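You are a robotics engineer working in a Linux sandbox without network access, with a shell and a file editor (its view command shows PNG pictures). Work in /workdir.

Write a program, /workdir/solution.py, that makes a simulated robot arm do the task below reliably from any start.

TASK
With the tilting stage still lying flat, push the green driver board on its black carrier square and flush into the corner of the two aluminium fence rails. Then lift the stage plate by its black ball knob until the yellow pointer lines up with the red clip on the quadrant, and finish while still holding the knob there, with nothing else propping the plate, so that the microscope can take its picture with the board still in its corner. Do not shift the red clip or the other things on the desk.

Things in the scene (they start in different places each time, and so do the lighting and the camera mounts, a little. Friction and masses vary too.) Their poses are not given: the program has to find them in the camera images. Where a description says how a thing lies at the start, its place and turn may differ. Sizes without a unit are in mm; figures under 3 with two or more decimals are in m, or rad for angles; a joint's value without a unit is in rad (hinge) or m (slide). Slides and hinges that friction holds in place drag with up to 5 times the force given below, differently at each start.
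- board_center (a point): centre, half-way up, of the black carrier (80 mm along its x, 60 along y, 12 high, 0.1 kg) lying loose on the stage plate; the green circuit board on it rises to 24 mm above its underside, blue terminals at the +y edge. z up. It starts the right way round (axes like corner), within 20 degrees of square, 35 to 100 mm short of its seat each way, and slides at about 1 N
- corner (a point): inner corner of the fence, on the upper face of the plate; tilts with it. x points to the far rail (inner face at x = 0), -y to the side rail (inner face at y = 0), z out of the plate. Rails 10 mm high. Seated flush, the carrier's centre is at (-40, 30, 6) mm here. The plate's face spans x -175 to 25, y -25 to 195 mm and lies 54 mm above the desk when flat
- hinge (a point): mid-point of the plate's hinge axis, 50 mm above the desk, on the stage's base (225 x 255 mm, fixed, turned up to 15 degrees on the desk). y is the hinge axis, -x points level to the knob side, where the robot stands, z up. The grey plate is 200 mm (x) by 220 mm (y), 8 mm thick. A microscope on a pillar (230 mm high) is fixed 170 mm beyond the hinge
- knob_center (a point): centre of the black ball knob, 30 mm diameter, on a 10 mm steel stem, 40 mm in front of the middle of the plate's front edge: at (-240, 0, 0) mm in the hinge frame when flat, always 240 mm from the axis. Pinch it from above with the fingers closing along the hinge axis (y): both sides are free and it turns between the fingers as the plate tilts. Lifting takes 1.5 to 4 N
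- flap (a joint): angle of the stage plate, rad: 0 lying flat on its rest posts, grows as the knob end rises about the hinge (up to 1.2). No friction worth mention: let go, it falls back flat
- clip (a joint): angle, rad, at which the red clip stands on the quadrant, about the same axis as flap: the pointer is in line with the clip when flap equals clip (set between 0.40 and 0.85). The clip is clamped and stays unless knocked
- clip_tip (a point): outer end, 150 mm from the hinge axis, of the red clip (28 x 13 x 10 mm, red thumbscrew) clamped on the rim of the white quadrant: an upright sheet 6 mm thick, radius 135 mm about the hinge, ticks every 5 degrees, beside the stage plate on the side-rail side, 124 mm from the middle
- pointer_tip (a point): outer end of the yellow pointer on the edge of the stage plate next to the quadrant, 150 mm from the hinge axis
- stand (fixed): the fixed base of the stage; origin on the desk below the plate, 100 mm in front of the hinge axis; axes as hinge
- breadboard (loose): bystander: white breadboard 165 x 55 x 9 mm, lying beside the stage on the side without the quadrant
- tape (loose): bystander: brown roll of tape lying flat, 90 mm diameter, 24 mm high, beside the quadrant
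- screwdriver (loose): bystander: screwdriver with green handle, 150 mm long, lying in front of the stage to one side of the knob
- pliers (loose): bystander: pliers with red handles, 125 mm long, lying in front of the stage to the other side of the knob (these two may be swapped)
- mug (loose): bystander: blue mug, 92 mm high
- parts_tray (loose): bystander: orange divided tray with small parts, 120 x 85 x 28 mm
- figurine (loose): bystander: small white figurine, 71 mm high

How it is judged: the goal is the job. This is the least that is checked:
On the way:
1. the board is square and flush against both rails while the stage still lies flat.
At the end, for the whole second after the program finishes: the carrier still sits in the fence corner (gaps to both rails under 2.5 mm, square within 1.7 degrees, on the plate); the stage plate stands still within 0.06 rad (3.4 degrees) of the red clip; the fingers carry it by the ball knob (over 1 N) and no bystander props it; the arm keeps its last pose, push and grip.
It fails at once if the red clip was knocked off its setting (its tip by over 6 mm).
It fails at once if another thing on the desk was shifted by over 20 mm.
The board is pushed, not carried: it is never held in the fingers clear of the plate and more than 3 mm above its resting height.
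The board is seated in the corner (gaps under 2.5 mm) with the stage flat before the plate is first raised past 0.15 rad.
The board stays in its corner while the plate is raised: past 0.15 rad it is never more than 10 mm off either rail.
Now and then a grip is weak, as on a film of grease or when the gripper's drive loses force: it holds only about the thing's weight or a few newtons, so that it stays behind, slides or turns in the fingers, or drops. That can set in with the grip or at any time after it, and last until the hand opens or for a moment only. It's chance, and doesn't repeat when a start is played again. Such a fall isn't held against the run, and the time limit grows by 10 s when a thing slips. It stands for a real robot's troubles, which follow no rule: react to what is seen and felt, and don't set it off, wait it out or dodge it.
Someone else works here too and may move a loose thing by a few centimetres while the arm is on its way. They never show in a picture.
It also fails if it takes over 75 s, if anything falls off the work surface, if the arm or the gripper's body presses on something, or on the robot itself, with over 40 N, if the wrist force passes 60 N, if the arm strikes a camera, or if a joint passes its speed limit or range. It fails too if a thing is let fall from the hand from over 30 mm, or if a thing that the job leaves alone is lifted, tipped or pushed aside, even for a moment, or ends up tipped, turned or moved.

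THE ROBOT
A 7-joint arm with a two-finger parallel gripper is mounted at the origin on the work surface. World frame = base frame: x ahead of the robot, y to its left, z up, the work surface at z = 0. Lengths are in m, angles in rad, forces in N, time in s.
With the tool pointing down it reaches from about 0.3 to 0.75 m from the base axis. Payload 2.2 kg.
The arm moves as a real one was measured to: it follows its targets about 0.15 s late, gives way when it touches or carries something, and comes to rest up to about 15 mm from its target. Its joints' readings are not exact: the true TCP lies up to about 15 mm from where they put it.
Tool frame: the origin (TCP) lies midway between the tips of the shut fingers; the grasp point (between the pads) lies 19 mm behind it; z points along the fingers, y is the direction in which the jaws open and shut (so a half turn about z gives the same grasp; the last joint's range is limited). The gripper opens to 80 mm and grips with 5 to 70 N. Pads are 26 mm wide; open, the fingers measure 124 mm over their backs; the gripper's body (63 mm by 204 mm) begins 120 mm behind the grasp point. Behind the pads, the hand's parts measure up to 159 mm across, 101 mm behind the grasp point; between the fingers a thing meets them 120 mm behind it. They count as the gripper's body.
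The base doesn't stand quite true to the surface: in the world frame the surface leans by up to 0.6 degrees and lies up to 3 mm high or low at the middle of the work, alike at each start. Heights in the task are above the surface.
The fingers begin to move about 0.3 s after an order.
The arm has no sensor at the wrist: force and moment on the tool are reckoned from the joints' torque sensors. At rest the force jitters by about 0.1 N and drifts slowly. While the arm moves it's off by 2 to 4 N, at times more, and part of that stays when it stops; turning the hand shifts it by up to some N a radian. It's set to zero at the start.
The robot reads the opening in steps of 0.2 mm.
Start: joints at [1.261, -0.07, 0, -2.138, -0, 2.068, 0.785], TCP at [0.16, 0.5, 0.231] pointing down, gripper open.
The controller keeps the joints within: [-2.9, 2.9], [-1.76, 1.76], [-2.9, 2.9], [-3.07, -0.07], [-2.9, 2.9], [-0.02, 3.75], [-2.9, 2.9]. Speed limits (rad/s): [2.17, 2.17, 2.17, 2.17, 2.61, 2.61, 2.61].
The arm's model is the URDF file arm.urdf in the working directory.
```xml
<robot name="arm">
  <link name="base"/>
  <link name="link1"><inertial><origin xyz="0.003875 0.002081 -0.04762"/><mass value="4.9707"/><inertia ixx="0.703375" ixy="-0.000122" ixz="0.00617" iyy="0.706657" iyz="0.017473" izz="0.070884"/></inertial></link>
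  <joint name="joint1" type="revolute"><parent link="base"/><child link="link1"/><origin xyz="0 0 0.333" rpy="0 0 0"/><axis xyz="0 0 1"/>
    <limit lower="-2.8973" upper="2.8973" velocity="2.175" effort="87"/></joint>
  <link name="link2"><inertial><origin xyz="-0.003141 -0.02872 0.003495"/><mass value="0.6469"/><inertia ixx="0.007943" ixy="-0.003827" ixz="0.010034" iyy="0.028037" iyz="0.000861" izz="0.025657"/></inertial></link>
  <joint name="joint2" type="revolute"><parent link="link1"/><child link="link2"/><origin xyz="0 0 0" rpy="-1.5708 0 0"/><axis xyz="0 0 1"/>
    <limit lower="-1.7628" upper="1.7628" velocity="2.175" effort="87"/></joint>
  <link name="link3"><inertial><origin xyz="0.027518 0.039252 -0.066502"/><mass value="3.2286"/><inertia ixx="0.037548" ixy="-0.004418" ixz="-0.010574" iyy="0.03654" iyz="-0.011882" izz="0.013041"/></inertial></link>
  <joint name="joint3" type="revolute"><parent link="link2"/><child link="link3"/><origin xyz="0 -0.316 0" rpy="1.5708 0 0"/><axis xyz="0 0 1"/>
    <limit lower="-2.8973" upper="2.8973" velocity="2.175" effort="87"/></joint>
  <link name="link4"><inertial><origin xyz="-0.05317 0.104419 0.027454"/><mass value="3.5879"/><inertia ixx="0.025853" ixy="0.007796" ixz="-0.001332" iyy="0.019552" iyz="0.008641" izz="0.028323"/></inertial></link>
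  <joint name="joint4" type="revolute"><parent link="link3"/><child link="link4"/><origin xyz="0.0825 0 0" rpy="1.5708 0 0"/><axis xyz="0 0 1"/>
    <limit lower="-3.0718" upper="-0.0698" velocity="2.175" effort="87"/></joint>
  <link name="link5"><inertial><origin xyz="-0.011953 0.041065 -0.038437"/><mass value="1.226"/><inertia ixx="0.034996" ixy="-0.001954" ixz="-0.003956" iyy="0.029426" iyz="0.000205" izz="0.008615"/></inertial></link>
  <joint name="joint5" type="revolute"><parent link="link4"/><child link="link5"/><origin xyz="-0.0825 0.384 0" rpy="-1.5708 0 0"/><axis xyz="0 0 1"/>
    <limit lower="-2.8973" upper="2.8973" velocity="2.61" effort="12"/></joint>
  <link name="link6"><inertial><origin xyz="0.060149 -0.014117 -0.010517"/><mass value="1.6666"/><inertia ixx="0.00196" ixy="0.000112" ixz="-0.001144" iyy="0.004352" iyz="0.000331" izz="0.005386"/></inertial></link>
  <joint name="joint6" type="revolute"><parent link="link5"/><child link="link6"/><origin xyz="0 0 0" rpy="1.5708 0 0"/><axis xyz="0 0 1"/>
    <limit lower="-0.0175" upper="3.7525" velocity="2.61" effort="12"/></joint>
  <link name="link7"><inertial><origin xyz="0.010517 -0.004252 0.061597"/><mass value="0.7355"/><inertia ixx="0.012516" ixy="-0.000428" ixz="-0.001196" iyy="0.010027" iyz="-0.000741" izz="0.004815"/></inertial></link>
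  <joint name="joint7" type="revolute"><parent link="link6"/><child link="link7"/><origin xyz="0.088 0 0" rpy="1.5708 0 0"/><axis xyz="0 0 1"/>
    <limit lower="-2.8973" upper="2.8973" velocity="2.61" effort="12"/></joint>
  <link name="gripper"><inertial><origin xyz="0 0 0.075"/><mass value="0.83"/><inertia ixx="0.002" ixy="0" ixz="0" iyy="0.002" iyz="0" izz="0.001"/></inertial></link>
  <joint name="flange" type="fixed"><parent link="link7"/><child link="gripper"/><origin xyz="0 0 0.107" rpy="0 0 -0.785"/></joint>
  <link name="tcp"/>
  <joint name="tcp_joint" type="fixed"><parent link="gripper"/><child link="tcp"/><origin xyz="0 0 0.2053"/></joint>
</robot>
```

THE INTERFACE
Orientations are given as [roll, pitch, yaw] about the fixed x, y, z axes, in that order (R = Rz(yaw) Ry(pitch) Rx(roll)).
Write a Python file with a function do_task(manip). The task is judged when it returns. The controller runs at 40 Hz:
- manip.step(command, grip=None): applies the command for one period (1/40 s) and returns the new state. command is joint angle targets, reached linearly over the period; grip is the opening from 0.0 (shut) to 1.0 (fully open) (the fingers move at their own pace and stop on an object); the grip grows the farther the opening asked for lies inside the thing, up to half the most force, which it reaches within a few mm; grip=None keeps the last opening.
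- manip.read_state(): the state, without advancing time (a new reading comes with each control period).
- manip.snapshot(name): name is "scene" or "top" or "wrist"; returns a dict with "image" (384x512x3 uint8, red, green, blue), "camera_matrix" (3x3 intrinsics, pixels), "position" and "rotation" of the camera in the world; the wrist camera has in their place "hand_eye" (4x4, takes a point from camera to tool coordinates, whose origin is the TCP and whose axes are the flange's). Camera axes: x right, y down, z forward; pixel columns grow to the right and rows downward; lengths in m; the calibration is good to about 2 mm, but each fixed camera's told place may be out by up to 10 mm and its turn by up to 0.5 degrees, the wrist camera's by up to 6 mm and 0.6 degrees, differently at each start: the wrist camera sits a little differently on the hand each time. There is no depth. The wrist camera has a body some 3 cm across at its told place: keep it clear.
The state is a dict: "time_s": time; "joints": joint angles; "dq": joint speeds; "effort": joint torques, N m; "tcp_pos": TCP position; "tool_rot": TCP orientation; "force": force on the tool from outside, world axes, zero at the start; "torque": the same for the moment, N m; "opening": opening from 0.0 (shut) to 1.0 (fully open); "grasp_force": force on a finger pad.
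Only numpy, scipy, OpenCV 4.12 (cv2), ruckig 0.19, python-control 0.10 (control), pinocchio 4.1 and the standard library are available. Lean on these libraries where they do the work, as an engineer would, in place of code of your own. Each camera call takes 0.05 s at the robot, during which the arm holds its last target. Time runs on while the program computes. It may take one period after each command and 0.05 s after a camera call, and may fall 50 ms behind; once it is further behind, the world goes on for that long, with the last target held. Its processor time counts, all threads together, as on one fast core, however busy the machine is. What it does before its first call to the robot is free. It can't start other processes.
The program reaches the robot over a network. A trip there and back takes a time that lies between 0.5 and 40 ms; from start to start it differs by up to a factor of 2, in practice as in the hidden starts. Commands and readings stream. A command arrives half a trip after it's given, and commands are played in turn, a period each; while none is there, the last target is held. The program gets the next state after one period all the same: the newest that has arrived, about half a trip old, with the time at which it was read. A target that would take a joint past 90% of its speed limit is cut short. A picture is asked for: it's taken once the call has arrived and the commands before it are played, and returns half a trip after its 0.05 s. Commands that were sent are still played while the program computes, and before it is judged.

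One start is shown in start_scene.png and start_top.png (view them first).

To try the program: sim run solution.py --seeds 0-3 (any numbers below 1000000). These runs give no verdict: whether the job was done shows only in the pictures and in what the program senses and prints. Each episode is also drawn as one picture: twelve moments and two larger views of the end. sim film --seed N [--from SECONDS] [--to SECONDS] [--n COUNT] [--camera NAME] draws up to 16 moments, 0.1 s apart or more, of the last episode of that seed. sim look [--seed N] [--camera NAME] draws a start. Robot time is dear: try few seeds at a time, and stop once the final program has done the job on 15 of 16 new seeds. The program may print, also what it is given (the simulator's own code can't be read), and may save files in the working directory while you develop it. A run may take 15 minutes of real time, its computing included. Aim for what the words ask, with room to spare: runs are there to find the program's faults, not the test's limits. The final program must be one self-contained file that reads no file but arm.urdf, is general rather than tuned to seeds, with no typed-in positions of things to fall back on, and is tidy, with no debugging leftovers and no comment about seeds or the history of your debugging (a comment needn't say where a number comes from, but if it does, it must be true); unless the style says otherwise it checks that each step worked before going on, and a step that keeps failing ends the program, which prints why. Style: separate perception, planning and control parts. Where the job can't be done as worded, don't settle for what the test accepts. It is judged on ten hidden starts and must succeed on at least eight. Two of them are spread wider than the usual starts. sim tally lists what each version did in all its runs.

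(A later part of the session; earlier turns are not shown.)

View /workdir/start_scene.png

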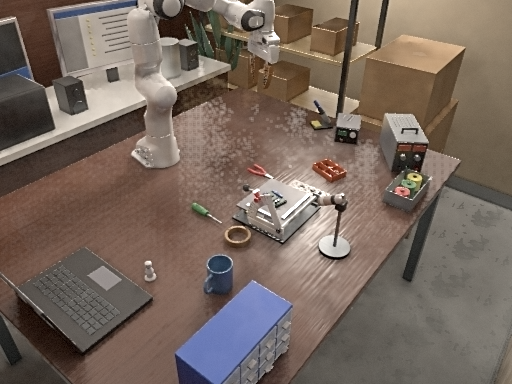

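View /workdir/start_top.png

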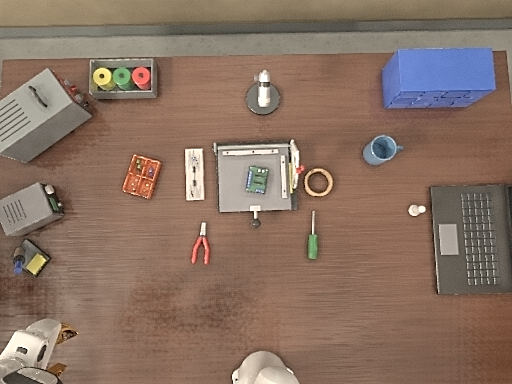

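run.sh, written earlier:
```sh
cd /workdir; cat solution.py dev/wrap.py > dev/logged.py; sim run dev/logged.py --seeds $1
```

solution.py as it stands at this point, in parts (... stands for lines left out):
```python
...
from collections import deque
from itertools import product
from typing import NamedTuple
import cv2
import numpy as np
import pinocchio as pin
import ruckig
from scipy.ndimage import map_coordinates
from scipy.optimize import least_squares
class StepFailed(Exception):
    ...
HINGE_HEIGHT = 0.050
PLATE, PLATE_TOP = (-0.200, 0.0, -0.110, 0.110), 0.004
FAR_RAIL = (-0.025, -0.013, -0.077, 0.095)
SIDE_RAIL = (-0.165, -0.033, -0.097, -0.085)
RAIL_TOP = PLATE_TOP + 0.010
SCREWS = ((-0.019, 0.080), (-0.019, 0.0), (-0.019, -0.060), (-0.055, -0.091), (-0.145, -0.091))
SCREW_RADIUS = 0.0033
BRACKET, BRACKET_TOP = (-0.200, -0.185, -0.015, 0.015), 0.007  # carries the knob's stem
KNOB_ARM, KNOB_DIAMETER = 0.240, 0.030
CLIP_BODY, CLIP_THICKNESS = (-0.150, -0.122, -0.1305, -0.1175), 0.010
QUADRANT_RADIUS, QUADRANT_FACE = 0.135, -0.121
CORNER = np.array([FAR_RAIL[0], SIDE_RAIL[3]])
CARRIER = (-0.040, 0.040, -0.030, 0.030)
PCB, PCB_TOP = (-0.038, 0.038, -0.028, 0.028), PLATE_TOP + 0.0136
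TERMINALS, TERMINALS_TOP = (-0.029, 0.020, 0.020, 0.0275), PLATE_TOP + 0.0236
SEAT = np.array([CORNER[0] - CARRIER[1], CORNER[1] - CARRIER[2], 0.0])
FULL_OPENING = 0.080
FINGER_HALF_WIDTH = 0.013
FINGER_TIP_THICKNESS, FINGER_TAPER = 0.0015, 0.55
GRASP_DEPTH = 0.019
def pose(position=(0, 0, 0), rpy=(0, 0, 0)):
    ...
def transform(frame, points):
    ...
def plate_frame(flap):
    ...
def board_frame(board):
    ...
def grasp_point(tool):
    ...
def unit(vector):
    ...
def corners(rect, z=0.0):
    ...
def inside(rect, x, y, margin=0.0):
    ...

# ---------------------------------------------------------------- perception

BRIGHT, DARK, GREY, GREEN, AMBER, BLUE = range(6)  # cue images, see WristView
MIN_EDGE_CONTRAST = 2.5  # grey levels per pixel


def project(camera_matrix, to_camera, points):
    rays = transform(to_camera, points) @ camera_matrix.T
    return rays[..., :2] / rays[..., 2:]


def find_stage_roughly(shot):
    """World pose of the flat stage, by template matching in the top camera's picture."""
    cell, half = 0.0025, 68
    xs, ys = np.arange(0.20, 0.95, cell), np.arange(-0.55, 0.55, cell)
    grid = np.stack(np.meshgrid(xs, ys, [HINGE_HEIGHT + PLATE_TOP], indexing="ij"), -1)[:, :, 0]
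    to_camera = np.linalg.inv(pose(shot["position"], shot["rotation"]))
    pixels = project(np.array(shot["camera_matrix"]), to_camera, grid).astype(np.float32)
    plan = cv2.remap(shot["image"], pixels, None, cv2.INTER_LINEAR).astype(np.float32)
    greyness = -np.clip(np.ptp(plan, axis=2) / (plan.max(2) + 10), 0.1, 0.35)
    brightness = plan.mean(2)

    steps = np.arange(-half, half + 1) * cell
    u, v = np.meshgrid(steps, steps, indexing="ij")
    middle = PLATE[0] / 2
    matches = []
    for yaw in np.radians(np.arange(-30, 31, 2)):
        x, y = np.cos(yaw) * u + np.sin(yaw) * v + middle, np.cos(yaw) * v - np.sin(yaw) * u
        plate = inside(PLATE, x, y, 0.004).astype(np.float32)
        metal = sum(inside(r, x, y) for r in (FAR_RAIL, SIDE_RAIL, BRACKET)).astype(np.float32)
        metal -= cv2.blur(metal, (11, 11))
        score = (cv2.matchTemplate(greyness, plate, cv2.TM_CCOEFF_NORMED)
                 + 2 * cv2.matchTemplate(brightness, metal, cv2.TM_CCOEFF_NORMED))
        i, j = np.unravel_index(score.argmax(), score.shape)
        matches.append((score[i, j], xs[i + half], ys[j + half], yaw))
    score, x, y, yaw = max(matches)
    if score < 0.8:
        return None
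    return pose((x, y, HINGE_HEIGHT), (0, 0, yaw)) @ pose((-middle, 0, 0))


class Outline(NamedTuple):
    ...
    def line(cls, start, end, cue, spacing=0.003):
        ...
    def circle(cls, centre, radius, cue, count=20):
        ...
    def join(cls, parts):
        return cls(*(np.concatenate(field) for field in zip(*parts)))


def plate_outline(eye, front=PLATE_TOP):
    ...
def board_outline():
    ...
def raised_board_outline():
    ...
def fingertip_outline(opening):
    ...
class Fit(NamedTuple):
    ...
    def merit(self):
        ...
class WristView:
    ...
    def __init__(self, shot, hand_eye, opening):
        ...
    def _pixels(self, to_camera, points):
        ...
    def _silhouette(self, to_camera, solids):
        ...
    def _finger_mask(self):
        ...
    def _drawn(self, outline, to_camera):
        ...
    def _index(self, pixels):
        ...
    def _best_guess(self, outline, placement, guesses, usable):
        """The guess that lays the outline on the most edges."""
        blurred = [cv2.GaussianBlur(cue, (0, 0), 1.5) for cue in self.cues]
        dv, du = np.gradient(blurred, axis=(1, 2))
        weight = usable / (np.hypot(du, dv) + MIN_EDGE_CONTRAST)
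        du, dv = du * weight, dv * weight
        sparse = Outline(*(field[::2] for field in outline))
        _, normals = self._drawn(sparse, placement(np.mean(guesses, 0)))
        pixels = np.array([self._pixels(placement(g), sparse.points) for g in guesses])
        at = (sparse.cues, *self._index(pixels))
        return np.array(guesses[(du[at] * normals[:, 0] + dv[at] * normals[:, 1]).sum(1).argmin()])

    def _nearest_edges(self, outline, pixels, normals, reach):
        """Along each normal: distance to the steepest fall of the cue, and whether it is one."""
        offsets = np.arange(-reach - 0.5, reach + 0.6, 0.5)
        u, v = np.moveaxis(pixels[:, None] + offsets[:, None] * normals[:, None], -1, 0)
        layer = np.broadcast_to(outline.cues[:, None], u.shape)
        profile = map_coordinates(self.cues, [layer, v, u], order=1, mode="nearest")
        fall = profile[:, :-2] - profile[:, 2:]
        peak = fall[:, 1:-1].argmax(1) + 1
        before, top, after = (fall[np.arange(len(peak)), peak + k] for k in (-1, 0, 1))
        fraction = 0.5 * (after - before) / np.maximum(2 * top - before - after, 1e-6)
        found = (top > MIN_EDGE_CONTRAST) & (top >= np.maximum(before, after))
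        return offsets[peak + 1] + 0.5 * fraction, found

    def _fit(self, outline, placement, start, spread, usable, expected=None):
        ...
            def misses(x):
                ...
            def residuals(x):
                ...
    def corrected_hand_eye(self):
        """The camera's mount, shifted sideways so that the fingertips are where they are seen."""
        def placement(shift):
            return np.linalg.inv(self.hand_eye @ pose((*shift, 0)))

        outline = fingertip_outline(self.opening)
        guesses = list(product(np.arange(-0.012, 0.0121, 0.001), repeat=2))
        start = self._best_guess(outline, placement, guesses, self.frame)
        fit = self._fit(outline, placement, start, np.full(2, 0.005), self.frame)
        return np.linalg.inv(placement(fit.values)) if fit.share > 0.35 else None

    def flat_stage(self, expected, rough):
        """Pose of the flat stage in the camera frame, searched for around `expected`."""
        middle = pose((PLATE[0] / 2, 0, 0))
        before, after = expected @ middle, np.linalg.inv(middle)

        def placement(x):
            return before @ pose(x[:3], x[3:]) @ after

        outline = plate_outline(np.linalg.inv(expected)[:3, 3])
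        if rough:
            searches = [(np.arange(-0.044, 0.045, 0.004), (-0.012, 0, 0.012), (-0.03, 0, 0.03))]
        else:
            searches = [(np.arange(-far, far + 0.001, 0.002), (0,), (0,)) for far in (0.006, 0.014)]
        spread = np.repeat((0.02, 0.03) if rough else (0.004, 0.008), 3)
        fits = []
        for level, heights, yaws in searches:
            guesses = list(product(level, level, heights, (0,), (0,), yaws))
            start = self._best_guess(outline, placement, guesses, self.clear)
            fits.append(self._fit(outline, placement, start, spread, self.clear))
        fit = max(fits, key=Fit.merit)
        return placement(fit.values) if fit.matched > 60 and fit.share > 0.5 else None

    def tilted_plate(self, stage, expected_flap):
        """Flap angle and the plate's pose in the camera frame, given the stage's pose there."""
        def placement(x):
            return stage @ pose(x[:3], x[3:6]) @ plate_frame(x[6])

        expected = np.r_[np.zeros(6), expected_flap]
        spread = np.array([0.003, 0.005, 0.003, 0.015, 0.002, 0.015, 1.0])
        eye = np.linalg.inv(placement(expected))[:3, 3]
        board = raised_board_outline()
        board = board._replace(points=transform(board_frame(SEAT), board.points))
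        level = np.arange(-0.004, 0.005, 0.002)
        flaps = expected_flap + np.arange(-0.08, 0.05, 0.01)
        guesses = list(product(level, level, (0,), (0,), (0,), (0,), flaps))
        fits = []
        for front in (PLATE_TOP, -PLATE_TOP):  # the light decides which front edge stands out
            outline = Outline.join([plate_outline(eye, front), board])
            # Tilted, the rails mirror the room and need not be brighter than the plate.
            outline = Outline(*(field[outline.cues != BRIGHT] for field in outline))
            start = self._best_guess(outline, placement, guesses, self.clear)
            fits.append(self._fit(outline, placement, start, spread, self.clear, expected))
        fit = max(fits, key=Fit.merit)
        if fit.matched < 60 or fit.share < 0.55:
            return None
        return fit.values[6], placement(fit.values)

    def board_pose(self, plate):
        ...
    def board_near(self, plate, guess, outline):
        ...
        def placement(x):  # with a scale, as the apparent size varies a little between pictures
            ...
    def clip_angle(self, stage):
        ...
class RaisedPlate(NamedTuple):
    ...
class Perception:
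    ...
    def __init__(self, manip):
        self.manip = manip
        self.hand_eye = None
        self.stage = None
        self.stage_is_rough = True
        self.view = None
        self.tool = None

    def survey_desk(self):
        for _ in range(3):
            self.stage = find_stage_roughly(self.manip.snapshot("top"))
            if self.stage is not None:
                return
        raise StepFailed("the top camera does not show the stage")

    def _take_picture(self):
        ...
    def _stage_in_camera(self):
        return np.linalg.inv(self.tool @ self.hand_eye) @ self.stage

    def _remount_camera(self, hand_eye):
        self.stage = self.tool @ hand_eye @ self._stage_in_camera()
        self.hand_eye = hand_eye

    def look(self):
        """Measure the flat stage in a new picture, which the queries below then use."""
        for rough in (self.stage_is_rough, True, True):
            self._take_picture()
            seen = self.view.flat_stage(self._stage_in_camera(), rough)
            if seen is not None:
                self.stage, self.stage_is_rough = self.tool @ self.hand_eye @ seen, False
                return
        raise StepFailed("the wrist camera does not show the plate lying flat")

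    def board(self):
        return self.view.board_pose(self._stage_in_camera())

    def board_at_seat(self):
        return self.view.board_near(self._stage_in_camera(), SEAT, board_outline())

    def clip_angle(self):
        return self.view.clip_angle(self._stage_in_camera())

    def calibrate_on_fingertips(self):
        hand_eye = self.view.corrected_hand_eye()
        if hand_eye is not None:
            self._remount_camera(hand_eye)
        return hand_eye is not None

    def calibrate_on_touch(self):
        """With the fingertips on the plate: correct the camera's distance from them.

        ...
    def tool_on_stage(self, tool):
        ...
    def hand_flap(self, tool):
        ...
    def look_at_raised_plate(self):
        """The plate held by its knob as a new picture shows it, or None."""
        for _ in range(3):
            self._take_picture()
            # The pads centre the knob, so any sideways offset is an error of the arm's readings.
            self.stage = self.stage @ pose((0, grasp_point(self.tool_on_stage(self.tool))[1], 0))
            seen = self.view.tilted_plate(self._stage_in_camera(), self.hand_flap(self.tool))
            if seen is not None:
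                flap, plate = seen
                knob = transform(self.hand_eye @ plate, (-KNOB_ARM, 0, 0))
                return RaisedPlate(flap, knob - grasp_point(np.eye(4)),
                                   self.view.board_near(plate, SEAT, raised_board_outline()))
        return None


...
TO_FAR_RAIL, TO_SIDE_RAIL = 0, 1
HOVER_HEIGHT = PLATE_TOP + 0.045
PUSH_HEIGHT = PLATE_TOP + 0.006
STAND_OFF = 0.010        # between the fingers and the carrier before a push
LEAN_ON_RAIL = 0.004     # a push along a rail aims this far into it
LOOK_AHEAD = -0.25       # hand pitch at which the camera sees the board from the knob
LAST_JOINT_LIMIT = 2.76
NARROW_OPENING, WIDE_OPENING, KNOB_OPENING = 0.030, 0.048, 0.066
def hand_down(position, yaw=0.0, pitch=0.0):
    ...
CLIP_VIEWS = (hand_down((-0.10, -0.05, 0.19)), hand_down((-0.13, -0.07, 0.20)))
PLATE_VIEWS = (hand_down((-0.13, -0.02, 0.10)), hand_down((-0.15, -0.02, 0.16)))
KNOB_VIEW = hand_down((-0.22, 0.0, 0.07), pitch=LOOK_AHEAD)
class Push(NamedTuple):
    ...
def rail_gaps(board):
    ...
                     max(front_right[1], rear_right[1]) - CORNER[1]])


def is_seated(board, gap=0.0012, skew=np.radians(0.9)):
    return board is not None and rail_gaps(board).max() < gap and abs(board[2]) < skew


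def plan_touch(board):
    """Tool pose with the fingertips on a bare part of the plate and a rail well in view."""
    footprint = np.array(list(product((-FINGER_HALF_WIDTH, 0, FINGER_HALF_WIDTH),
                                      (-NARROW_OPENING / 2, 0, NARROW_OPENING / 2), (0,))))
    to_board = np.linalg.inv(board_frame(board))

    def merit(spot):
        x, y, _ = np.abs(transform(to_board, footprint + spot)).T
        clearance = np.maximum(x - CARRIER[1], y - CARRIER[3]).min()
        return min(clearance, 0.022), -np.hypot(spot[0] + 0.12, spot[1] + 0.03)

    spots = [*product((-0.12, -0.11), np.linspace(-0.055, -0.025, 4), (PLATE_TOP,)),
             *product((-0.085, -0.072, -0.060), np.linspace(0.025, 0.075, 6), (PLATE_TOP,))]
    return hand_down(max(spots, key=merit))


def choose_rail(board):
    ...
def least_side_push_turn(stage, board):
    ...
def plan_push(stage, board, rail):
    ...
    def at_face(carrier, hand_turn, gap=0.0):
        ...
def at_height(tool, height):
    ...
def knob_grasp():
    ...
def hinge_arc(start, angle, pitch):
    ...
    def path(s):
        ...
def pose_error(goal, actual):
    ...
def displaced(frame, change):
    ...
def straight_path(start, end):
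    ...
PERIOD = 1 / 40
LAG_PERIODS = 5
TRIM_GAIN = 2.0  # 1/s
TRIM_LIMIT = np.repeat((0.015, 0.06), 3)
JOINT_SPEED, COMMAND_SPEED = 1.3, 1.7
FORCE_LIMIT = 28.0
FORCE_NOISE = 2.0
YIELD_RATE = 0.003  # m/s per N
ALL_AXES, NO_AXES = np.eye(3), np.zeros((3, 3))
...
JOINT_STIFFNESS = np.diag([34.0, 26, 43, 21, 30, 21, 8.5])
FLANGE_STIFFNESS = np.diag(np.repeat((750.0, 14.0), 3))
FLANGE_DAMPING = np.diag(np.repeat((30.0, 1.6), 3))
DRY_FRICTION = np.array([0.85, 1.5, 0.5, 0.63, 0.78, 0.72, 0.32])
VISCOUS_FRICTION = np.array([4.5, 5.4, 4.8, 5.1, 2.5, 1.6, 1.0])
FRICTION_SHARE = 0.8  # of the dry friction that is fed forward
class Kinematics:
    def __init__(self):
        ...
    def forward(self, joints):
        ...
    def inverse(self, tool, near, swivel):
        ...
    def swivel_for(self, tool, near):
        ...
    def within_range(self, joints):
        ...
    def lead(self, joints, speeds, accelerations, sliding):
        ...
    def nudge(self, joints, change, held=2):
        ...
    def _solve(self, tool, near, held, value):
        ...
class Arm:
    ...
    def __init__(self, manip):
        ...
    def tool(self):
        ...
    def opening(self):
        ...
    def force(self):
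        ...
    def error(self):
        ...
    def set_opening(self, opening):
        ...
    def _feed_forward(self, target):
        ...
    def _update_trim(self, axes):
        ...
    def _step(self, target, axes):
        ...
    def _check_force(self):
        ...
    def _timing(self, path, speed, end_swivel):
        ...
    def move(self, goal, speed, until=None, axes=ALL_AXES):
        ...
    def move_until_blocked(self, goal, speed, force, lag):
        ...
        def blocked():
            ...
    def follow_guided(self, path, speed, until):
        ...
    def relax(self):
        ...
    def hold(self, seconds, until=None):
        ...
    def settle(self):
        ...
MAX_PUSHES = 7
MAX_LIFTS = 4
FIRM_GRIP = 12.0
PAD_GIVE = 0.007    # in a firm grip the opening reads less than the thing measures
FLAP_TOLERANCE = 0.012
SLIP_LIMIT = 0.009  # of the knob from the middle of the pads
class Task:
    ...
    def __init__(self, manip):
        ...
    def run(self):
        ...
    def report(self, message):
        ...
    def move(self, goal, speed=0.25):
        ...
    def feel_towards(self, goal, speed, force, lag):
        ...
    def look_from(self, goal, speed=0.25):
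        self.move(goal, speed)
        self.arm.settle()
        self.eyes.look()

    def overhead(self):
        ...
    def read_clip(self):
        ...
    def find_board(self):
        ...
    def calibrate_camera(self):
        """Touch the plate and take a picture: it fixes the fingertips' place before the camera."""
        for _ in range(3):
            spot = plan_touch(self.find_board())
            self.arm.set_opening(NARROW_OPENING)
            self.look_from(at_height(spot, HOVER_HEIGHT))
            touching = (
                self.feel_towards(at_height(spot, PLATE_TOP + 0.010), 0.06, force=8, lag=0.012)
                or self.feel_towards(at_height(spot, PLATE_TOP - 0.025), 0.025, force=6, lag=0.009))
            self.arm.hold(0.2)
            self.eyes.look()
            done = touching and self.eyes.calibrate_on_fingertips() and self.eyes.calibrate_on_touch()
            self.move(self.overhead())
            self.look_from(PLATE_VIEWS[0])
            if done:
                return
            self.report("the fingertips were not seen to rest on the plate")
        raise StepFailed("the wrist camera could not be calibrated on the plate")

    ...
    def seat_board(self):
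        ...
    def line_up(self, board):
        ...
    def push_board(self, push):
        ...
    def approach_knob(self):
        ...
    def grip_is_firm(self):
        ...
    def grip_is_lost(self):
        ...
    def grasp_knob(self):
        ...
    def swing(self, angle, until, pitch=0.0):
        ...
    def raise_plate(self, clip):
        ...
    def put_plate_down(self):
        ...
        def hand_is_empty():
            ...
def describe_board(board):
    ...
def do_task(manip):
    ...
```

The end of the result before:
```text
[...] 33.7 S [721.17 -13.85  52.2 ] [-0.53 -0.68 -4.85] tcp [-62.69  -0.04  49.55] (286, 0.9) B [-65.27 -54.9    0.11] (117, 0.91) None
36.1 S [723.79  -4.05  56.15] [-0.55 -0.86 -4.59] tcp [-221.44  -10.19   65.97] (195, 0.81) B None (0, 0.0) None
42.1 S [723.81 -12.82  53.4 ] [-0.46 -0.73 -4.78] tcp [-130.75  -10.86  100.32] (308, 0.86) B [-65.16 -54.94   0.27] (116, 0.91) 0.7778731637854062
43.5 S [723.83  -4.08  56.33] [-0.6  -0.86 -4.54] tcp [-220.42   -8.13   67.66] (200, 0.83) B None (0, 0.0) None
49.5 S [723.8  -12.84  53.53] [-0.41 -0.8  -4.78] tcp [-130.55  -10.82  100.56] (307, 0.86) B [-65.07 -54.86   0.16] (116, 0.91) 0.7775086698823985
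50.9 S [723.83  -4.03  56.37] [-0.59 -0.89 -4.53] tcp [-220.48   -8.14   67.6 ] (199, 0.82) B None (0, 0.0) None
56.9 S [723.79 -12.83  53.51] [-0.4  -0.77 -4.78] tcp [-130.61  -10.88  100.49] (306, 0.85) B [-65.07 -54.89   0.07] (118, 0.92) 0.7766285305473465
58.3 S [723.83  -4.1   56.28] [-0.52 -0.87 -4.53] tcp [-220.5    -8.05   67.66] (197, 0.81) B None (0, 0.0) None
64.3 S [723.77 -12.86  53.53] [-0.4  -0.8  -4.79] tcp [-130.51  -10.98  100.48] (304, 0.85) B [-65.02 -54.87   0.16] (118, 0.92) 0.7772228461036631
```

```bash
cd /workdir; python3 - <<'E'
s=open('solution.py').read()
def rep(a,b,n=1):
    global s
    assert s.count(a)==n,a
    s=s.replace(a,b)
def between(a,b,new):
    global s
    i=s.index(a);j=s.index(b,i) if b else len(s);s=s[:i]+new+s[j:]
rep('        self.stage_is_rough = True\n','        self.stage_is_rough = True\n        self.sees_stage = False\n')
between('    def look(self):','    def calibrate_on_fingertips','''    def look(self):
        """Measure the flat stage in a new picture; the queries below give None if that fails."""
        for _ in range(2):
            self._take_picture()
            seen = self.view.flat_stage(self._stage_in_camera(), self.stage_is_rough)
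            self.sees_stage = seen is not None
            if self.sees_stage:
                self.stage, self.stage_is_rough = self.tool @ self.hand_eye @ seen, False
                break
        return self.sees_stage

    def board(self):
        return self.view.board_pose(self._stage_in_camera()) if self.sees_stage else None

    def board_at_seat(self):
        if not self.sees_stage:
            return None
        return self.view.board_near(self._stage_in_camera(), SEAT, board_outline())

    def clip_angle(self):
        return self.view.clip_angle(self._stage_in_camera()) if self.sees_stage else None

''')
rep('''        self.arm.settle()
        self.eyes.look()
''','''        self.arm.settle()
        if not self.eyes.look():
            self.report("the flat plate cannot be made out from here")
''')
rep('''            self.eyes.look()
            done = touching and self.eyes.calibrate_on_fingertips() and self.eyes.calibrate_on_touch()
''','''            done = (touching and self.eyes.look() and self.eyes.calibrate_on_fingertips()
                    and self.eyes.calibrate_on_touch())
''')
rep('''        for _ in range(3):
            spot = plan_touch(self.find_board())''','''        for attempt in range(3):
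            spot = plan_touches(self.find_board())[attempt]''')
rep('def plan_touch(board):\n    """Tool pose with the fingertips on a bare part of the plate and a rail well in view."""','def plan_touches(board):\n    """Tool poses, best first, with the fingertips on bare plate and a rail well in view."""')
rep('return hand_down(max(spots, key=merit))','return [hand_down(spot) for spot in sorted(spots, key=merit, reverse=True)]')
rep('fit.matched > 60 and fit.share > 0.5 else','fit.matched > 70 and fit.share > 0.58 else')
rep('fit.matched < 60 or fit.share < 0.55','fit.matched < 60 or fit.share < 0.45')
rep('for far in (0.006, 0.014)]','for far in (0.008, 0.016)]')
rep('''            searches = [(np.arange(-0.044, 0.045, 0.004), (-0.012, 0, 0.012), (-0.03, 0, 0.03))]
''','')
between('        if rough:\n','        return placement(fit.values) if fit.matched > 70','''        if rough:
            guesses = product(steps(0.044, 0.004), steps(0.044, 0.004), steps(0.012, 0.012),
                              (0,), (0,), steps(0.03, 0.03))
        else:
            guesses = product(steps(0.008, 0.002), steps(0.016, 0.002), steps(0.004, 0.004),
                              (0,), (0,), (0,))
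        start = self._best_guess(outline, placement, list(guesses), self.clear)
        spread = np.repeat((0.02, 0.03) if rough else (0.004, 0.008), 3)
        fit = self._fit(outline, placement, start, spread, self.clear, np.zeros(6))
''')
rep('def project(','''def steps(extent, step):
    """Values `step` apart from -extent to extent."""
    return np.arange(-extent, extent + step / 2, step)


def project(''')
rep('''    steps = np.arange(-half, half + 1) * cell
    u, v = np.meshgrid(steps, steps, indexing="ij")''','''    u, v = np.meshgrid(steps(half * cell, cell), steps(half * cell, cell), indexing="ij")''')
rep('np.arange(-0.012, 0.0121, 0.001)','steps(0.012, 0.001)')
rep('np.arange(-0.004, 0.005, 0.002)','steps(0.004, 0.002)')
rep('np.arange(-reach - 0.5, reach + 0.6, 0.5)','steps(reach + 0.5, 0.5)')
open('solution.py','w').write(s)
E
for f in data/r_*; do echo $f; python3 dev/show.py $f | grep -v flap | sed -E 's/^([0-9.]+) S .* tcp \[[^]]*\] (\([^)]*\)).*/\1\2/' | tr '\n' ' '; echo; done; python3 dev/show.py data/r_682_98.pkl
```

```text
data/r_652_-114.pkl
3.0(417, 0.9) 4.6(329, 0.89) 6.5(204, 0.77) 8.3(324, 0.91) 10.7(181, 0.89) 17.1(305, 0.84) 19.2(154, 0.75) 24.8(265, 0.86) 26.2(221, 0.89) 
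data/r_678_75.pkl
2.8(408, 0.9) 4.5(141, 0.99) 6.6(92, 0.84) 8.7(316, 0.9) 10.9(180, 0.91) 16.5(320, 0.88) 18.6(131, 0.73) 24.2(251, 0.88) 25.6(217, 0.9) 36.3(316, 0.87) 37.7(205, 0.84) 48.5(318, 0.87) 49.9(210, 0.86) 60.6(314, 0.86) 62.0(207, 0.85) 72.8(316, 0.87) 
data/r_682_98.pkl
2.8(408, 0.9) 4.6 fail (73, 0.42) 6.3 fail (47, 0.87) 6.4 fail (47, 0.87) 6.6 fail (47, 0.87) 
data/r_695_-135.pkl
3.4(403, 0.9) 5.5(368, 0.9) 9.8(190, 0.91) 12.2(145, 0.81) 18.8(340, 0.93) 21.8(178, 0.79) 28.1(264, 0.87) 30.5(206, 0.91) 32.7(113, 0.76) 34.1(126, 0.9) 
data/r_695_-55.pkl
3.0(415, 0.91) 4.6(171, 0.84) 6.4(126, 0.89) 8.3(318, 0.9) 11.3(167, 0.9) 17.1(322, 0.88) 19.2(167, 0.81) 24.6(261, 0.87) 26.0(198, 0.81) 32.0(321, 0.88) 33.4(203, 0.83) 39.4(321, 0.88) 40.8(203, 0.83) 46.8(321, 0.88) 48.2(203, 0.83) 54.2(321, 0.88) 
data/r_699_-136.pkl
3.3(396, 0.88) 4.9(173, 0.82) 6.9(124, 0.85) 8.8(314, 0.89) 11.1(158, 0.83) 16.9(313, 0.86) 19.1(149, 0.81) 24.8(252, 0.85) 26.2(217, 0.89) 32.3(313, 0.87) 33.7(223, 0.91) 39.8(308, 0.85) 41.2(224, 0.91) 47.3(310, 0.86) 48.7(221, 0.9) 54.8(309, 0.85) 
data/r_714_-5.pkl
2.9(409, 0.9) 4.8(127, 0.95) 6.5(95, 0.84) 8.6(309, 0.9) 13.6(149, 0.81) 19.4(324, 0.9) 21.5(143, 0.76) 27.2(266, 0.88) 29.3(281, 0.86) 33.7(286, 0.9) 36.1(195, 0.81) 42.1(308, 0.86) 43.5(202, 0.83) 49.5(307, 0.86) 50.9(197, 0.81) 56.9(306, 0.85) 58.3(197, 0.81) 64.3(304, 0.85) 
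2.8 S [685.11  89.22  50.52] [-0.36 -0.53 14.37] tcp [-100.05  -36.07  189.  ] (408, 0.9) B [-126.9   -14.82   15.43] (127, 0.99) 0.7940941003170546
4.6 fail (73, 0.42)
6.3 fail (47, 0.87)
6.4 fail (47, 0.87)
6.6 fail (47, 0.87)
```

```bash
cd /workdir; python3 - <<'E'
s=open('solution.py').read()
a='''        sparse = Outline(*(field[::2] for field in outline))
        _, normals = self._drawn(sparse, placement(np.mean(guesses, 0)))
'''
b='''        expected, normals = self._drawn(outline, placement(np.mean(guesses, 0)))
        chosen = np.flatnonzero(usable[self._index(expected)])[::2]
        sparse, normals = outline.subset(chosen), normals[chosen]
'''
assert a in s;s=s.replace(a,b)
a="Outline(*(field[outline.cues != BRIGHT] for field in outline))";assert a in s
s=s.replace(a,"outline.subset(outline.cues != BRIGHT)")
a='''for field in zip(*parts)))
''';assert a in s
s=s.replace(a,a+'''
    def subset(self, chosen):
        return Outline(*(field[chosen] for field in self))
''')
open('solution.py','w').write(s)
E
for f in data/r_*; do echo $f; python3 dev/show.py $f | sed -E 's/^([0-9.]+) S .* tcp \[[^]]*\] (\([^)]*\)).*/\1\2/; s/mm off the far.*//' | tr '\n' ' '; echo; done; sh dev/run.sh 35;  sh dev/run.sh 18
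```

```text
data/r_652_-114.pkl
3.0(417, 0.9) 4.6(329, 0.89) 6.5(204, 0.77) 8.3(324, 0.91) 10.7(181, 0.89) 17.1(305, 0.84) 19.2(154, 0.75) 24.8(265, 0.86) 26.2(221, 0.89) 31.2 flap 0.4862953853733559 0.47577427706100317 (152, 0.68) the board is -0.2  32.0 flap 0.5158979981070002 0.5065206986594252 (196, 0.83) the board is 0.2  32.5 flap 0.5158607032233026 0.5064486815989765 (197, 0.84) the board is 0.2  
data/r_678_75.pkl
2.8(408, 0.9) 4.5(141, 0.99) 6.6(92, 0.84) 8.7(316, 0.9) 10.9(180, 0.91) 16.5(320, 0.88) 18.6(131, 0.73) 24.2(251, 0.88) 25.6(217, 0.9) 30.8 flap 0.5486330469690699 0.5620114313440553 (155, 0.68) the board is 0.1  36.3(316, 0.87) 37.7(205, 0.84) 43.0 flap 0.5471733040378688 0.5621056299934856 (135, 0.59) the board is 0.3  48.5(318, 0.87) 49.9(210, 0.86) 55.1 flap 0.5476079728005568 0.5641533929913181 (128, 0.57) the board is 0.3  60.6(314, 0.86) 62.0(207, 0.85) 67.3 flap 0.5509555134401634 0.5663133747422722 (171, 0.74) the board is 0.1  72.8(316, 0.87) 
data/r_682_98.pkl
2.8(408, 0.9) 4.6(76, 0.92) 6.3 fail (45, 0.83) 6.4 fail (46, 0.85) 6.6 fail (47, 0.87) 
data/r_695_-135.pkl
3.4(403, 0.9) 5.5(368, 0.9) 9.8(190, 0.91) 12.2(145, 0.81) 18.8(340, 0.93) 21.8(178, 0.79) 28.1(264, 0.87) 30.5(206, 0.91) 32.7(113, 0.76) 34.1(126, 0.9) 37.0 flap 0.6910195792407378 0.674513888223372 (271, 0.78) the board is -0.6  38.0 flap 0.6729501995238527 0.6569739516369587 (269, 0.78) the board is -0.4  
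data/r_695_-55.pkl
3.0(415, 0.91) 4.6(171, 0.84) 6.4(126, 0.89) 8.3(318, 0.9) 11.3(167, 0.9) 17.1(322, 0.88) 19.2(167, 0.81) 24.6(261, 0.87) 26.0(198, 0.81) 32.0(321, 0.88) 33.4(203, 0.83) 39.4(321, 0.88) 40.8(203, 0.83) 46.8(321, 0.88) 48.2(203, 0.83) 54.2(321, 0.88) 
data/r_699_-136.pkl
3.3(396, 0.88) 4.9(173, 0.82) 6.9(123, 0.84) 8.8(314, 0.89) 11.1(158, 0.83) 16.9(313, 0.86) 19.1(149, 0.81) 24.8(252, 0.85) 26.2(217, 0.89) 32.3(313, 0.87) 33.7(223, 0.91) 39.8(308, 0.85) 41.2(224, 0.91) 47.3(310, 0.86) 48.7(221, 0.9) 54.8(309, 0.85) 
data/r_714_-5.pkl
2.9(409, 0.9) 4.8(127, 0.95) 6.5(95, 0.84) 8.6(309, 0.9) 13.6(149, 0.81) 19.4(324, 0.9) 21.5(143, 0.76) 27.2(266, 0.88) 29.3(281, 0.86) 33.7(286, 0.9) 36.1(195, 0.81) 42.1(308, 0.86) 43.5(202, 0.83) 49.5(307, 0.86) 50.9(197, 0.81) 56.9(306, 0.85) 58.3(197, 0.81) 64.3(304, 0.85) 
seed 35: ran (33.92 s, 0.6 s of it while the program computed)
  peaks (forces smoothed over 0.04 s; joint_speed as a share of its limit): {'wrist_N': 10.88, 'joint_speed': 0.54}
  printed:
      2.7 s  the clip stands at 0.794 rad
      8.6 s  the board is 71.4 mm off the far rail, 51.9 mm off the side rail, 15.4 degrees off square
     15.7 s  the board is 59.8 mm off the far rail, -0.1 mm off the side rail, 0.1 degrees off square
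     23.5 s  the board is -0.1 mm off the far rail, 0.3 mm off the side rail, 0.2 degrees off square
     32.3 s  holding the plate at 0.793 rad; the board is -0.4 mm off the far rail, 0.0 mm off the side rail, 0.4 degrees off square
    HE [ 5.0391 -0.8171 -1.8339]
    data/r_682_98.pkl
seed 35 drawn, picture: /workdir/pics/film_11_35.png
1 run
seed 18: ran (32.82 s, 0.57 s of it while the program computed)
  peaks (forces smoothed over 0.04 s; joint_speed as a share of its limit): {'wrist_N': 8.24, 'joint_speed': 0.51}
  printed:
      2.8 s  the clip stands at 0.422 rad
      8.4 s  the board is 37.4 mm off the far rail, 76.0 mm off the side rail, 3.1 degrees off square
     16.4 s  the board is 35.3 mm off the far rail, 0.1 mm off the side rail, 0.0 degrees off square
     23.7 s  the board is -0.4 mm off the far rail, -0.0 mm off the side rail, 0.1 degrees off square
     31.2 s  holding the plate at 0.427 rad; the board is -0.0 mm off the far rail, 0.1 mm off the side rail, -0.2 degrees off square
    HE [ 4.1672 -0.3487  5.6841]
    data/r_690_21.pkl
seed 18 drawn, picture: /workdir/pics/film_12_18.png
1 run
```

View /workdir/pics/film_11_35.png

```bash
cd /workdir; python3 dev/show.py data/r_690_21.pkl | grep flap; python3 dev/show.py data/r_682_98.pkl; sed -n '/^class Task/,$p' solution.py
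```

View /workdir/z.png

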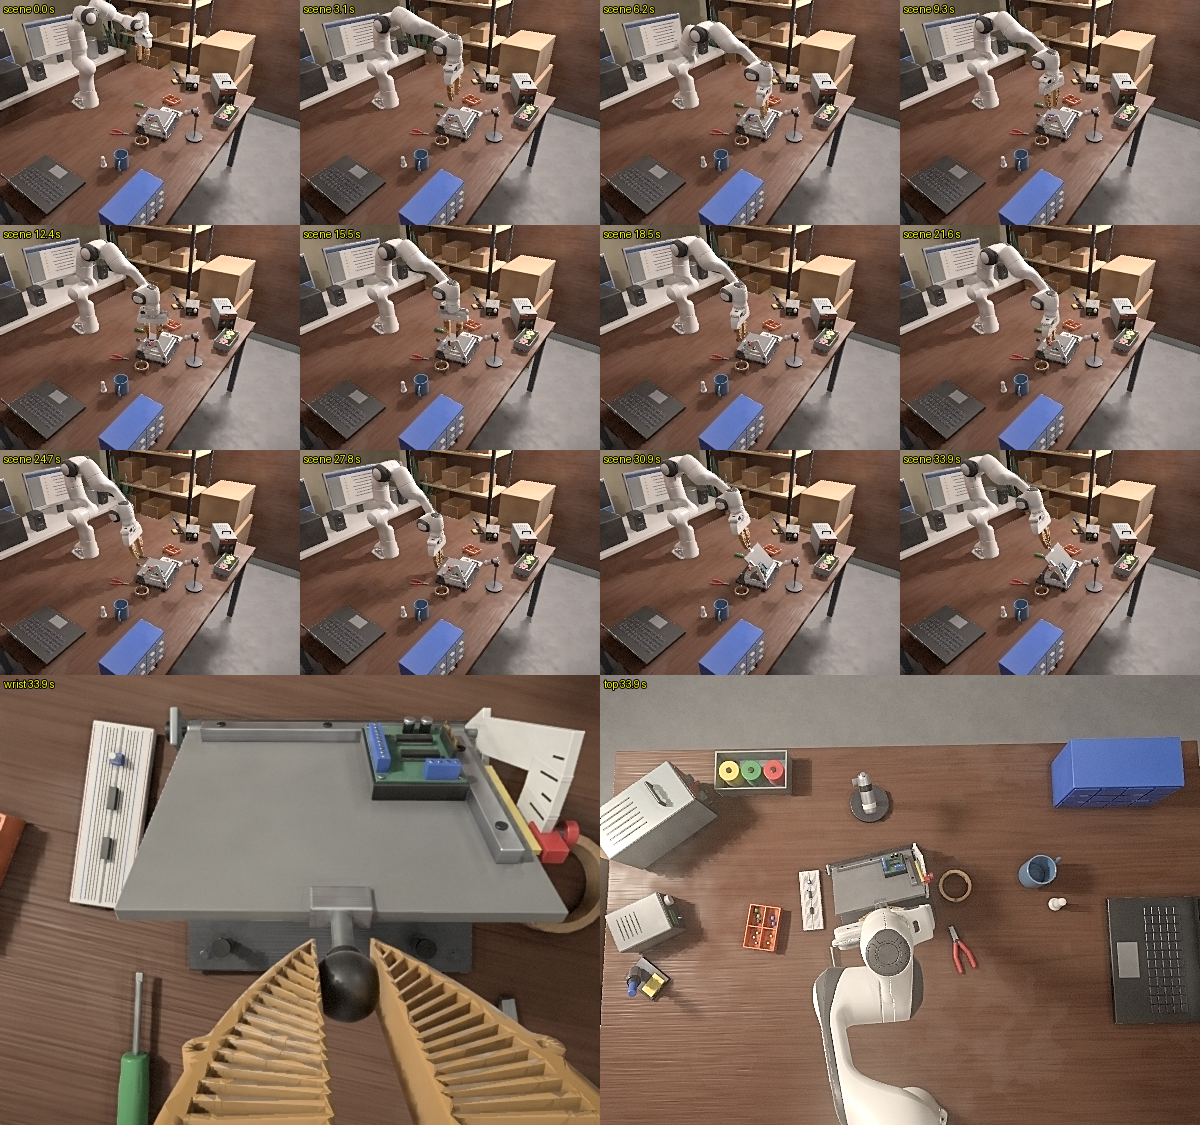

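```text
29.9 flap 0.4070462995241777 0.39760334090369165 (180, 0.89) the board is 0.0 mm off the far rail, 0.1 mm off the side rail, -0.1 degrees off square (30, 1.0) (array([ -0.44,  -0.34, -18.19]), 'clip-flap', np.float64(0.039484408074503596))
30.8 flap 0.4364711517876416 0.4266174268972989 (175, 0.85) the board is -0.0 mm off the far rail, 0.1 mm off the side rail, -0.1 degrees off square (30, 1.0) (array([ -0.51,  -0.19, -18.29]), 'clip-flap', 8.4)
31.3 flap 0.4364539066004174 0.42658494092249855 (176, 0.85) the board is -0.0 mm off the far rail, 0.1 mm off the side rail, -0.2 degrees off square (30, 1.0) (array([ -0.51,  -0.2 , -18.28]), 'clip-flap', 8.4)
2.8 S [689.84  91.08  52.32] [-0.37 -0.52 14.37] tcp [-105.15  -36.73  187.22] (409, 0.9) B [-126.9   -14.77   15.5 ] (126, 0.98) 0.7941344391058341
4.6 S [691.69  96.06  53.31] [-0.25 -0.48 14.72] tcp [-69.05  40.62  47.73] (188, 0.99) B None (0, 0.0) None
6.5 S [690.99  97.02  52.73] [-0.15 -0.56 14.73] tcp [-64.8   42.82   4.11] (115, 0.95) B None (0, 0.0) None
8.6 S [689.21  95.84  52.98] [-0.34 -0.64 14.67] tcp [-127.84  -18.79   98.68] (316, 0.91) B [-127.02  -14.8    15.4 ] (104, 1.0) 0.7944086103213227
10.6 S [690.21  97.69  54.56] [-0.36 -1.05 14.86] tcp [-143.07   35.87   48.31] (221, 0.9) B [-127.14  -14.84   15.45] (128, 1.0) None
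15.8 S [688.58  95.83  53.61] [-0.52 -0.96 14.78] tcp [-125.72    1.47   51.54] (314, 0.87) B [-124.69  -55.21    0.14] (127, 0.99) None
18.0 S [686.14  99.11  52.83] [-0.22 -0.67 14.79] tcp [-186.02  -59.98   48.51] (152, 0.75) B [-124.43  -54.94    0.12] (124, 0.97) 0.792293391006479
23.6 S [686.82  96.51  51.73] [-0.28 -0.48 14.77] tcp [-130.37  -56.09   51.15] (279, 0.9) B [-64.85 -54.82   0.19] (122, 0.95) 0.7942261212549607
25.0 S [687.71 104.    55.68] [-0.72 -0.75 14.94] tcp [-223.5    -6.34   67.28] (225, 0.91) B None (0, 0.0) None
31.0 flap 0.7826556961437169 0.774094764966027 (245, 0.71) the board is -0.4 mm off the far rail, 0.0 mm off the side rail, 0.3 degrees off square (54, 1.0) (array([ -0.49,  -0.09, -18.53]), 'clip-flap', np.float64(0.020935297160121658))
31.9 flap 0.8011938954330322 0.7931642082478031 (251, 0.72) the board is -0.5 mm off the far rail, -0.0 mm off the side rail, 0.3 degrees off square (54, 1.0) (array([ -0.48,  -0.39, -18.65]), 'clip-flap', np.float64(0.006525379652215002))
32.4 flap 0.8012156478921209 0.7933276887389487 (252, 0.73) the board is -0.4 mm off the far rail, 0.0 mm off the side rail, 0.4 degrees off square (54, 1.0) (array([ -0.47,  -0.43, -18.68]), 'clip-flap', np.float64(0.006891172088408615))
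class Task:
    """The steps of the job. Goals are in the stage frame."""

    def __init__(self, manip):
        self.arm = Arm(manip)
        self.eyes = Perception(manip)

    def run(self):
        self.eyes.survey_desk()
        clip = self.read_clip()
        self.calibrate_camera()
        for _ in range(MAX_LIFTS):
            self.seat_board()
            self.approach_knob()
            if self.grasp_knob() and self.raise_plate(clip):
                return
            self.put_plate_down()
        raise StepFailed(f"the plate was not held at the clip in {MAX_LIFTS} tries")

    def report(self, message):
        print(f"{self.arm.state['time_s']:5.1f} s  {message}")

    def move(self, goal, speed=0.25):
        self.arm.move(self.eyes.stage @ goal, speed)

    def feel_towards(self, goal, speed, force, lag):
        return self.arm.move_until_blocked(self.eyes.stage @ goal, speed, force, lag)

    def look_from(self, goal, speed=0.25):
        self.move(goal, speed)
        self.arm.settle()
        if not self.eyes.look():
            self.report("the flat plate cannot be made out from here")

    def overhead(self):
        """The present target, raised clear of everything on the plate."""
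        here = self.eyes.tool_on_stage(self.arm.target)
        return at_height(here, max(here[2, 3], HOVER_HEIGHT))

    # Looking around

    def read_clip(self):
        for viewpoint in CLIP_VIEWS:
            self.look_from(viewpoint, speed=0.45)
            clip = self.eyes.clip_angle()
            if clip is not None:
                self.report(f"the clip stands at {clip:.3f} rad")
                return clip
        raise StepFailed("the red clip is not to be seen on the quadrant")

    def find_board(self):
        """The board in the latest picture, or else from a better viewpoint."""
        board = self.eyes.board()
        for viewpoint in PLATE_VIEWS:
            if board is None:
                self.look_from(viewpoint)
                board = self.eyes.board()
        if board is None:
            raise StepFailed("the board is not to be seen on the plate")
        return board

    def calibrate_camera(self):
        """Touch the plate and take a picture: it fixes the fingertips' place before the camera."""
        for attempt in range(3):
            spot = plan_touches(self.find_board())[attempt]
            self.arm.set_opening(NARROW_OPENING)
            self.look_from(at_height(spot, HOVER_HEIGHT))
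            touching = (
                self.feel_towards(at_height(spot, PLATE_TOP + 0.010), 0.06, force=8, lag=0.012)
                or self.feel_towards(at_height(spot, PLATE_TOP - 0.025), 0.025, force=6, lag=0.009))
            self.arm.hold(0.2)
            done = (touching and self.eyes.look() and self.eyes.calibrate_on_fingertips()
                    and self.eyes.calibrate_on_touch())
            self.move(self.overhead())
            self.look_from(PLATE_VIEWS[0])
            if done:
                return
            self.report("the fingertips were not seen to rest on the plate")
        raise StepFailed("the wrist camera could not be calibrated on the plate")

    # Seating the board

    def seat_board(self):
        for pushes in range(MAX_PUSHES + 1):
            board = self.find_board()
            self.report(describe_board(board))
            if is_seated(board):
                return
            if pushes == MAX_PUSHES:
                raise StepFailed(f"the board is not in the corner after {MAX_PUSHES} pushes")
            self.push_board(self.line_up(board))
            self.look_from(self.overhead())

    def line_up(self, board):
        """Hover over the start of a push, following the board if it is moved meanwhile."""
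        for _ in range(4):
            rail = choose_rail(board)
            push = plan_push(self.eyes.stage, board, rail)
            self.arm.set_opening(push.opening)
            self.look_from(push.hover)
            before, board = board, self.find_board()
            if np.linalg.norm((board - before)[:2]) < 0.005:
                return plan_push(self.eyes.stage, board, rail)
            self.report("the board has been moved")
        raise StepFailed("the board does not stay in one place")

    def push_board(self, push):
        """Come down beside the carrier, slide it to the rail, press it lightly and back off."""
        arm = self.arm
        self.move(push.hover)
        if self.feel_towards(push.start, 0.06, force=8, lag=0.012):
            self.report("the fingers came down on something")
            return
        self.move(push.contact, 0.04)
        if not self.feel_towards(push.end @ pose((-0.003, 0, 0)), 0.05, force=12, lag=0.018):
            self.feel_towards(push.end @ pose((0.020, 0, 0)), 0.02, force=6, lag=0.011)
        arm.hold(0.2)
        arm.relax()
        arm.move(arm.target @ pose((-0.012, 0, 0)), 0.08)

    # Raising the plate

    def approach_knob(self):
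        """Hover over the knob, and go back to the board if it has left the corner meanwhile."""
        self.arm.set_opening(KNOB_OPENING)
        self.look_from(KNOB_VIEW)
        if not is_seated(self.eyes.board_at_seat(), gap=0.002, skew=np.radians(1.5)):
            self.report("taking another look at the board")
            self.look_from(PLATE_VIEWS[0])
            self.seat_board()
            self.arm.set_opening(KNOB_OPENING)
            self.look_from(KNOB_VIEW)

    def grip_is_firm(self):
        return (-PAD_GIVE < self.arm.opening - KNOB_DIAMETER < 0.003
                and self.arm.state["grasp_force"] > FIRM_GRIP)

    def grip_is_lost(self):
        return not self.grip_is_firm()

    def grasp_knob(self):
        self.move(at_height(knob_grasp(), KNOB_DIAMETER))
        if self.feel_towards(knob_grasp(), 0.10, force=10, lag=0.014):
            self.report("the way down to the knob is blocked")
            return False
        self.arm.set_opening(0.0)
        if not self.arm.hold(1.5, self.grip_is_firm):
            self.report("the fingers have no firm grip on the knob")
            return False
        self.arm.relax()
        return True

    def swing(self, angle, until, pitch=0.0):
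        """Carry the knob about the hinge and come to rest. True if `until()` stopped it."""
        stage = self.eyes.stage
        arc = hinge_arc(self.eyes.tool_on_stage(self.arm.target), angle, pitch)
        return (self.arm.follow_guided(lambda s: stage @ arc(s), 0.07, until)
                or self.arm.hold(0.4, until))

    def raise_plate(self, clip):
        """Lift to the clip; done when two pictures in a row show the plate standing there."""
        lost = self.swing(clip, self.grip_is_lost, LOOK_AHEAD)
        last_flap = np.inf
        for _ in range(7):
            if lost:
                self.report("the grip on the knob gave way")
                return False
            plate = self.eyes.look_at_raised_plate()
            if plate is None:
                self.report("the camera cannot make out the plate; going by the hand's position")
                plate = RaisedPlate(self.eyes.hand_flap(self.arm.tool), np.zeros(3), None)
            if np.linalg.norm(plate.knob_offset) > SLIP_LIMIT:
                self.report("the knob has slid in the fingers")
                return False
            if plate.board is not None and not is_seated(plate.board, 0.006, np.radians(4)):
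                self.report("the board has left the corner")
                return False
            if abs(clip - plate.flap) > FLAP_TOLERANCE:
                lost = self.swing(clip - plate.flap, self.grip_is_lost)
            elif abs(plate.flap - last_flap) > FLAP_TOLERANCE / 3:
                lost = self.arm.hold(0.4, self.grip_is_lost)
            else:
                self.report(f"holding the plate at {plate.flap:.3f} rad; "
                            + describe_board(plate.board))
                return True
            last_flap = plate.flap
        self.report("the plate does not come to rest at the clip")
        return False

    def put_plate_down(self):
        """Lower the plate if it is still in the fingers, let go and look at the board again."""
        arm = self.arm

        def hand_is_empty():
            return arm.opening < 0.004

        flap = self.eyes.hand_flap(arm.target)
        if flap > 0.02 and arm.opening < KNOB_DIAMETER + 0.005:
            fingers = self.eyes.tool_on_stage(arm.target)[:3, 2]
            self.swing(0.01 - flap, hand_is_empty, pitch=np.arcsin(fingers[0]))
        arm.set_opening(KNOB_OPENING)
        arm.settle()
        self.move(self.overhead())
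        self.look_from(PLATE_VIEWS[0])


def describe_board(board):
    if board is None:
        return "the board cannot be measured from here"
    far, side = 1000 * rail_gaps(board)
    return (f"the board is {far:.1f} mm off the far rail, {side:.1f} mm off the side rail, "
            f"{np.degrees(board[2]):.1f} degrees off square")


def do_task(manip):
    try:
        Task(manip).run()
    except StepFailed as reason:
        print(f"Stopped: {reason}.")
```

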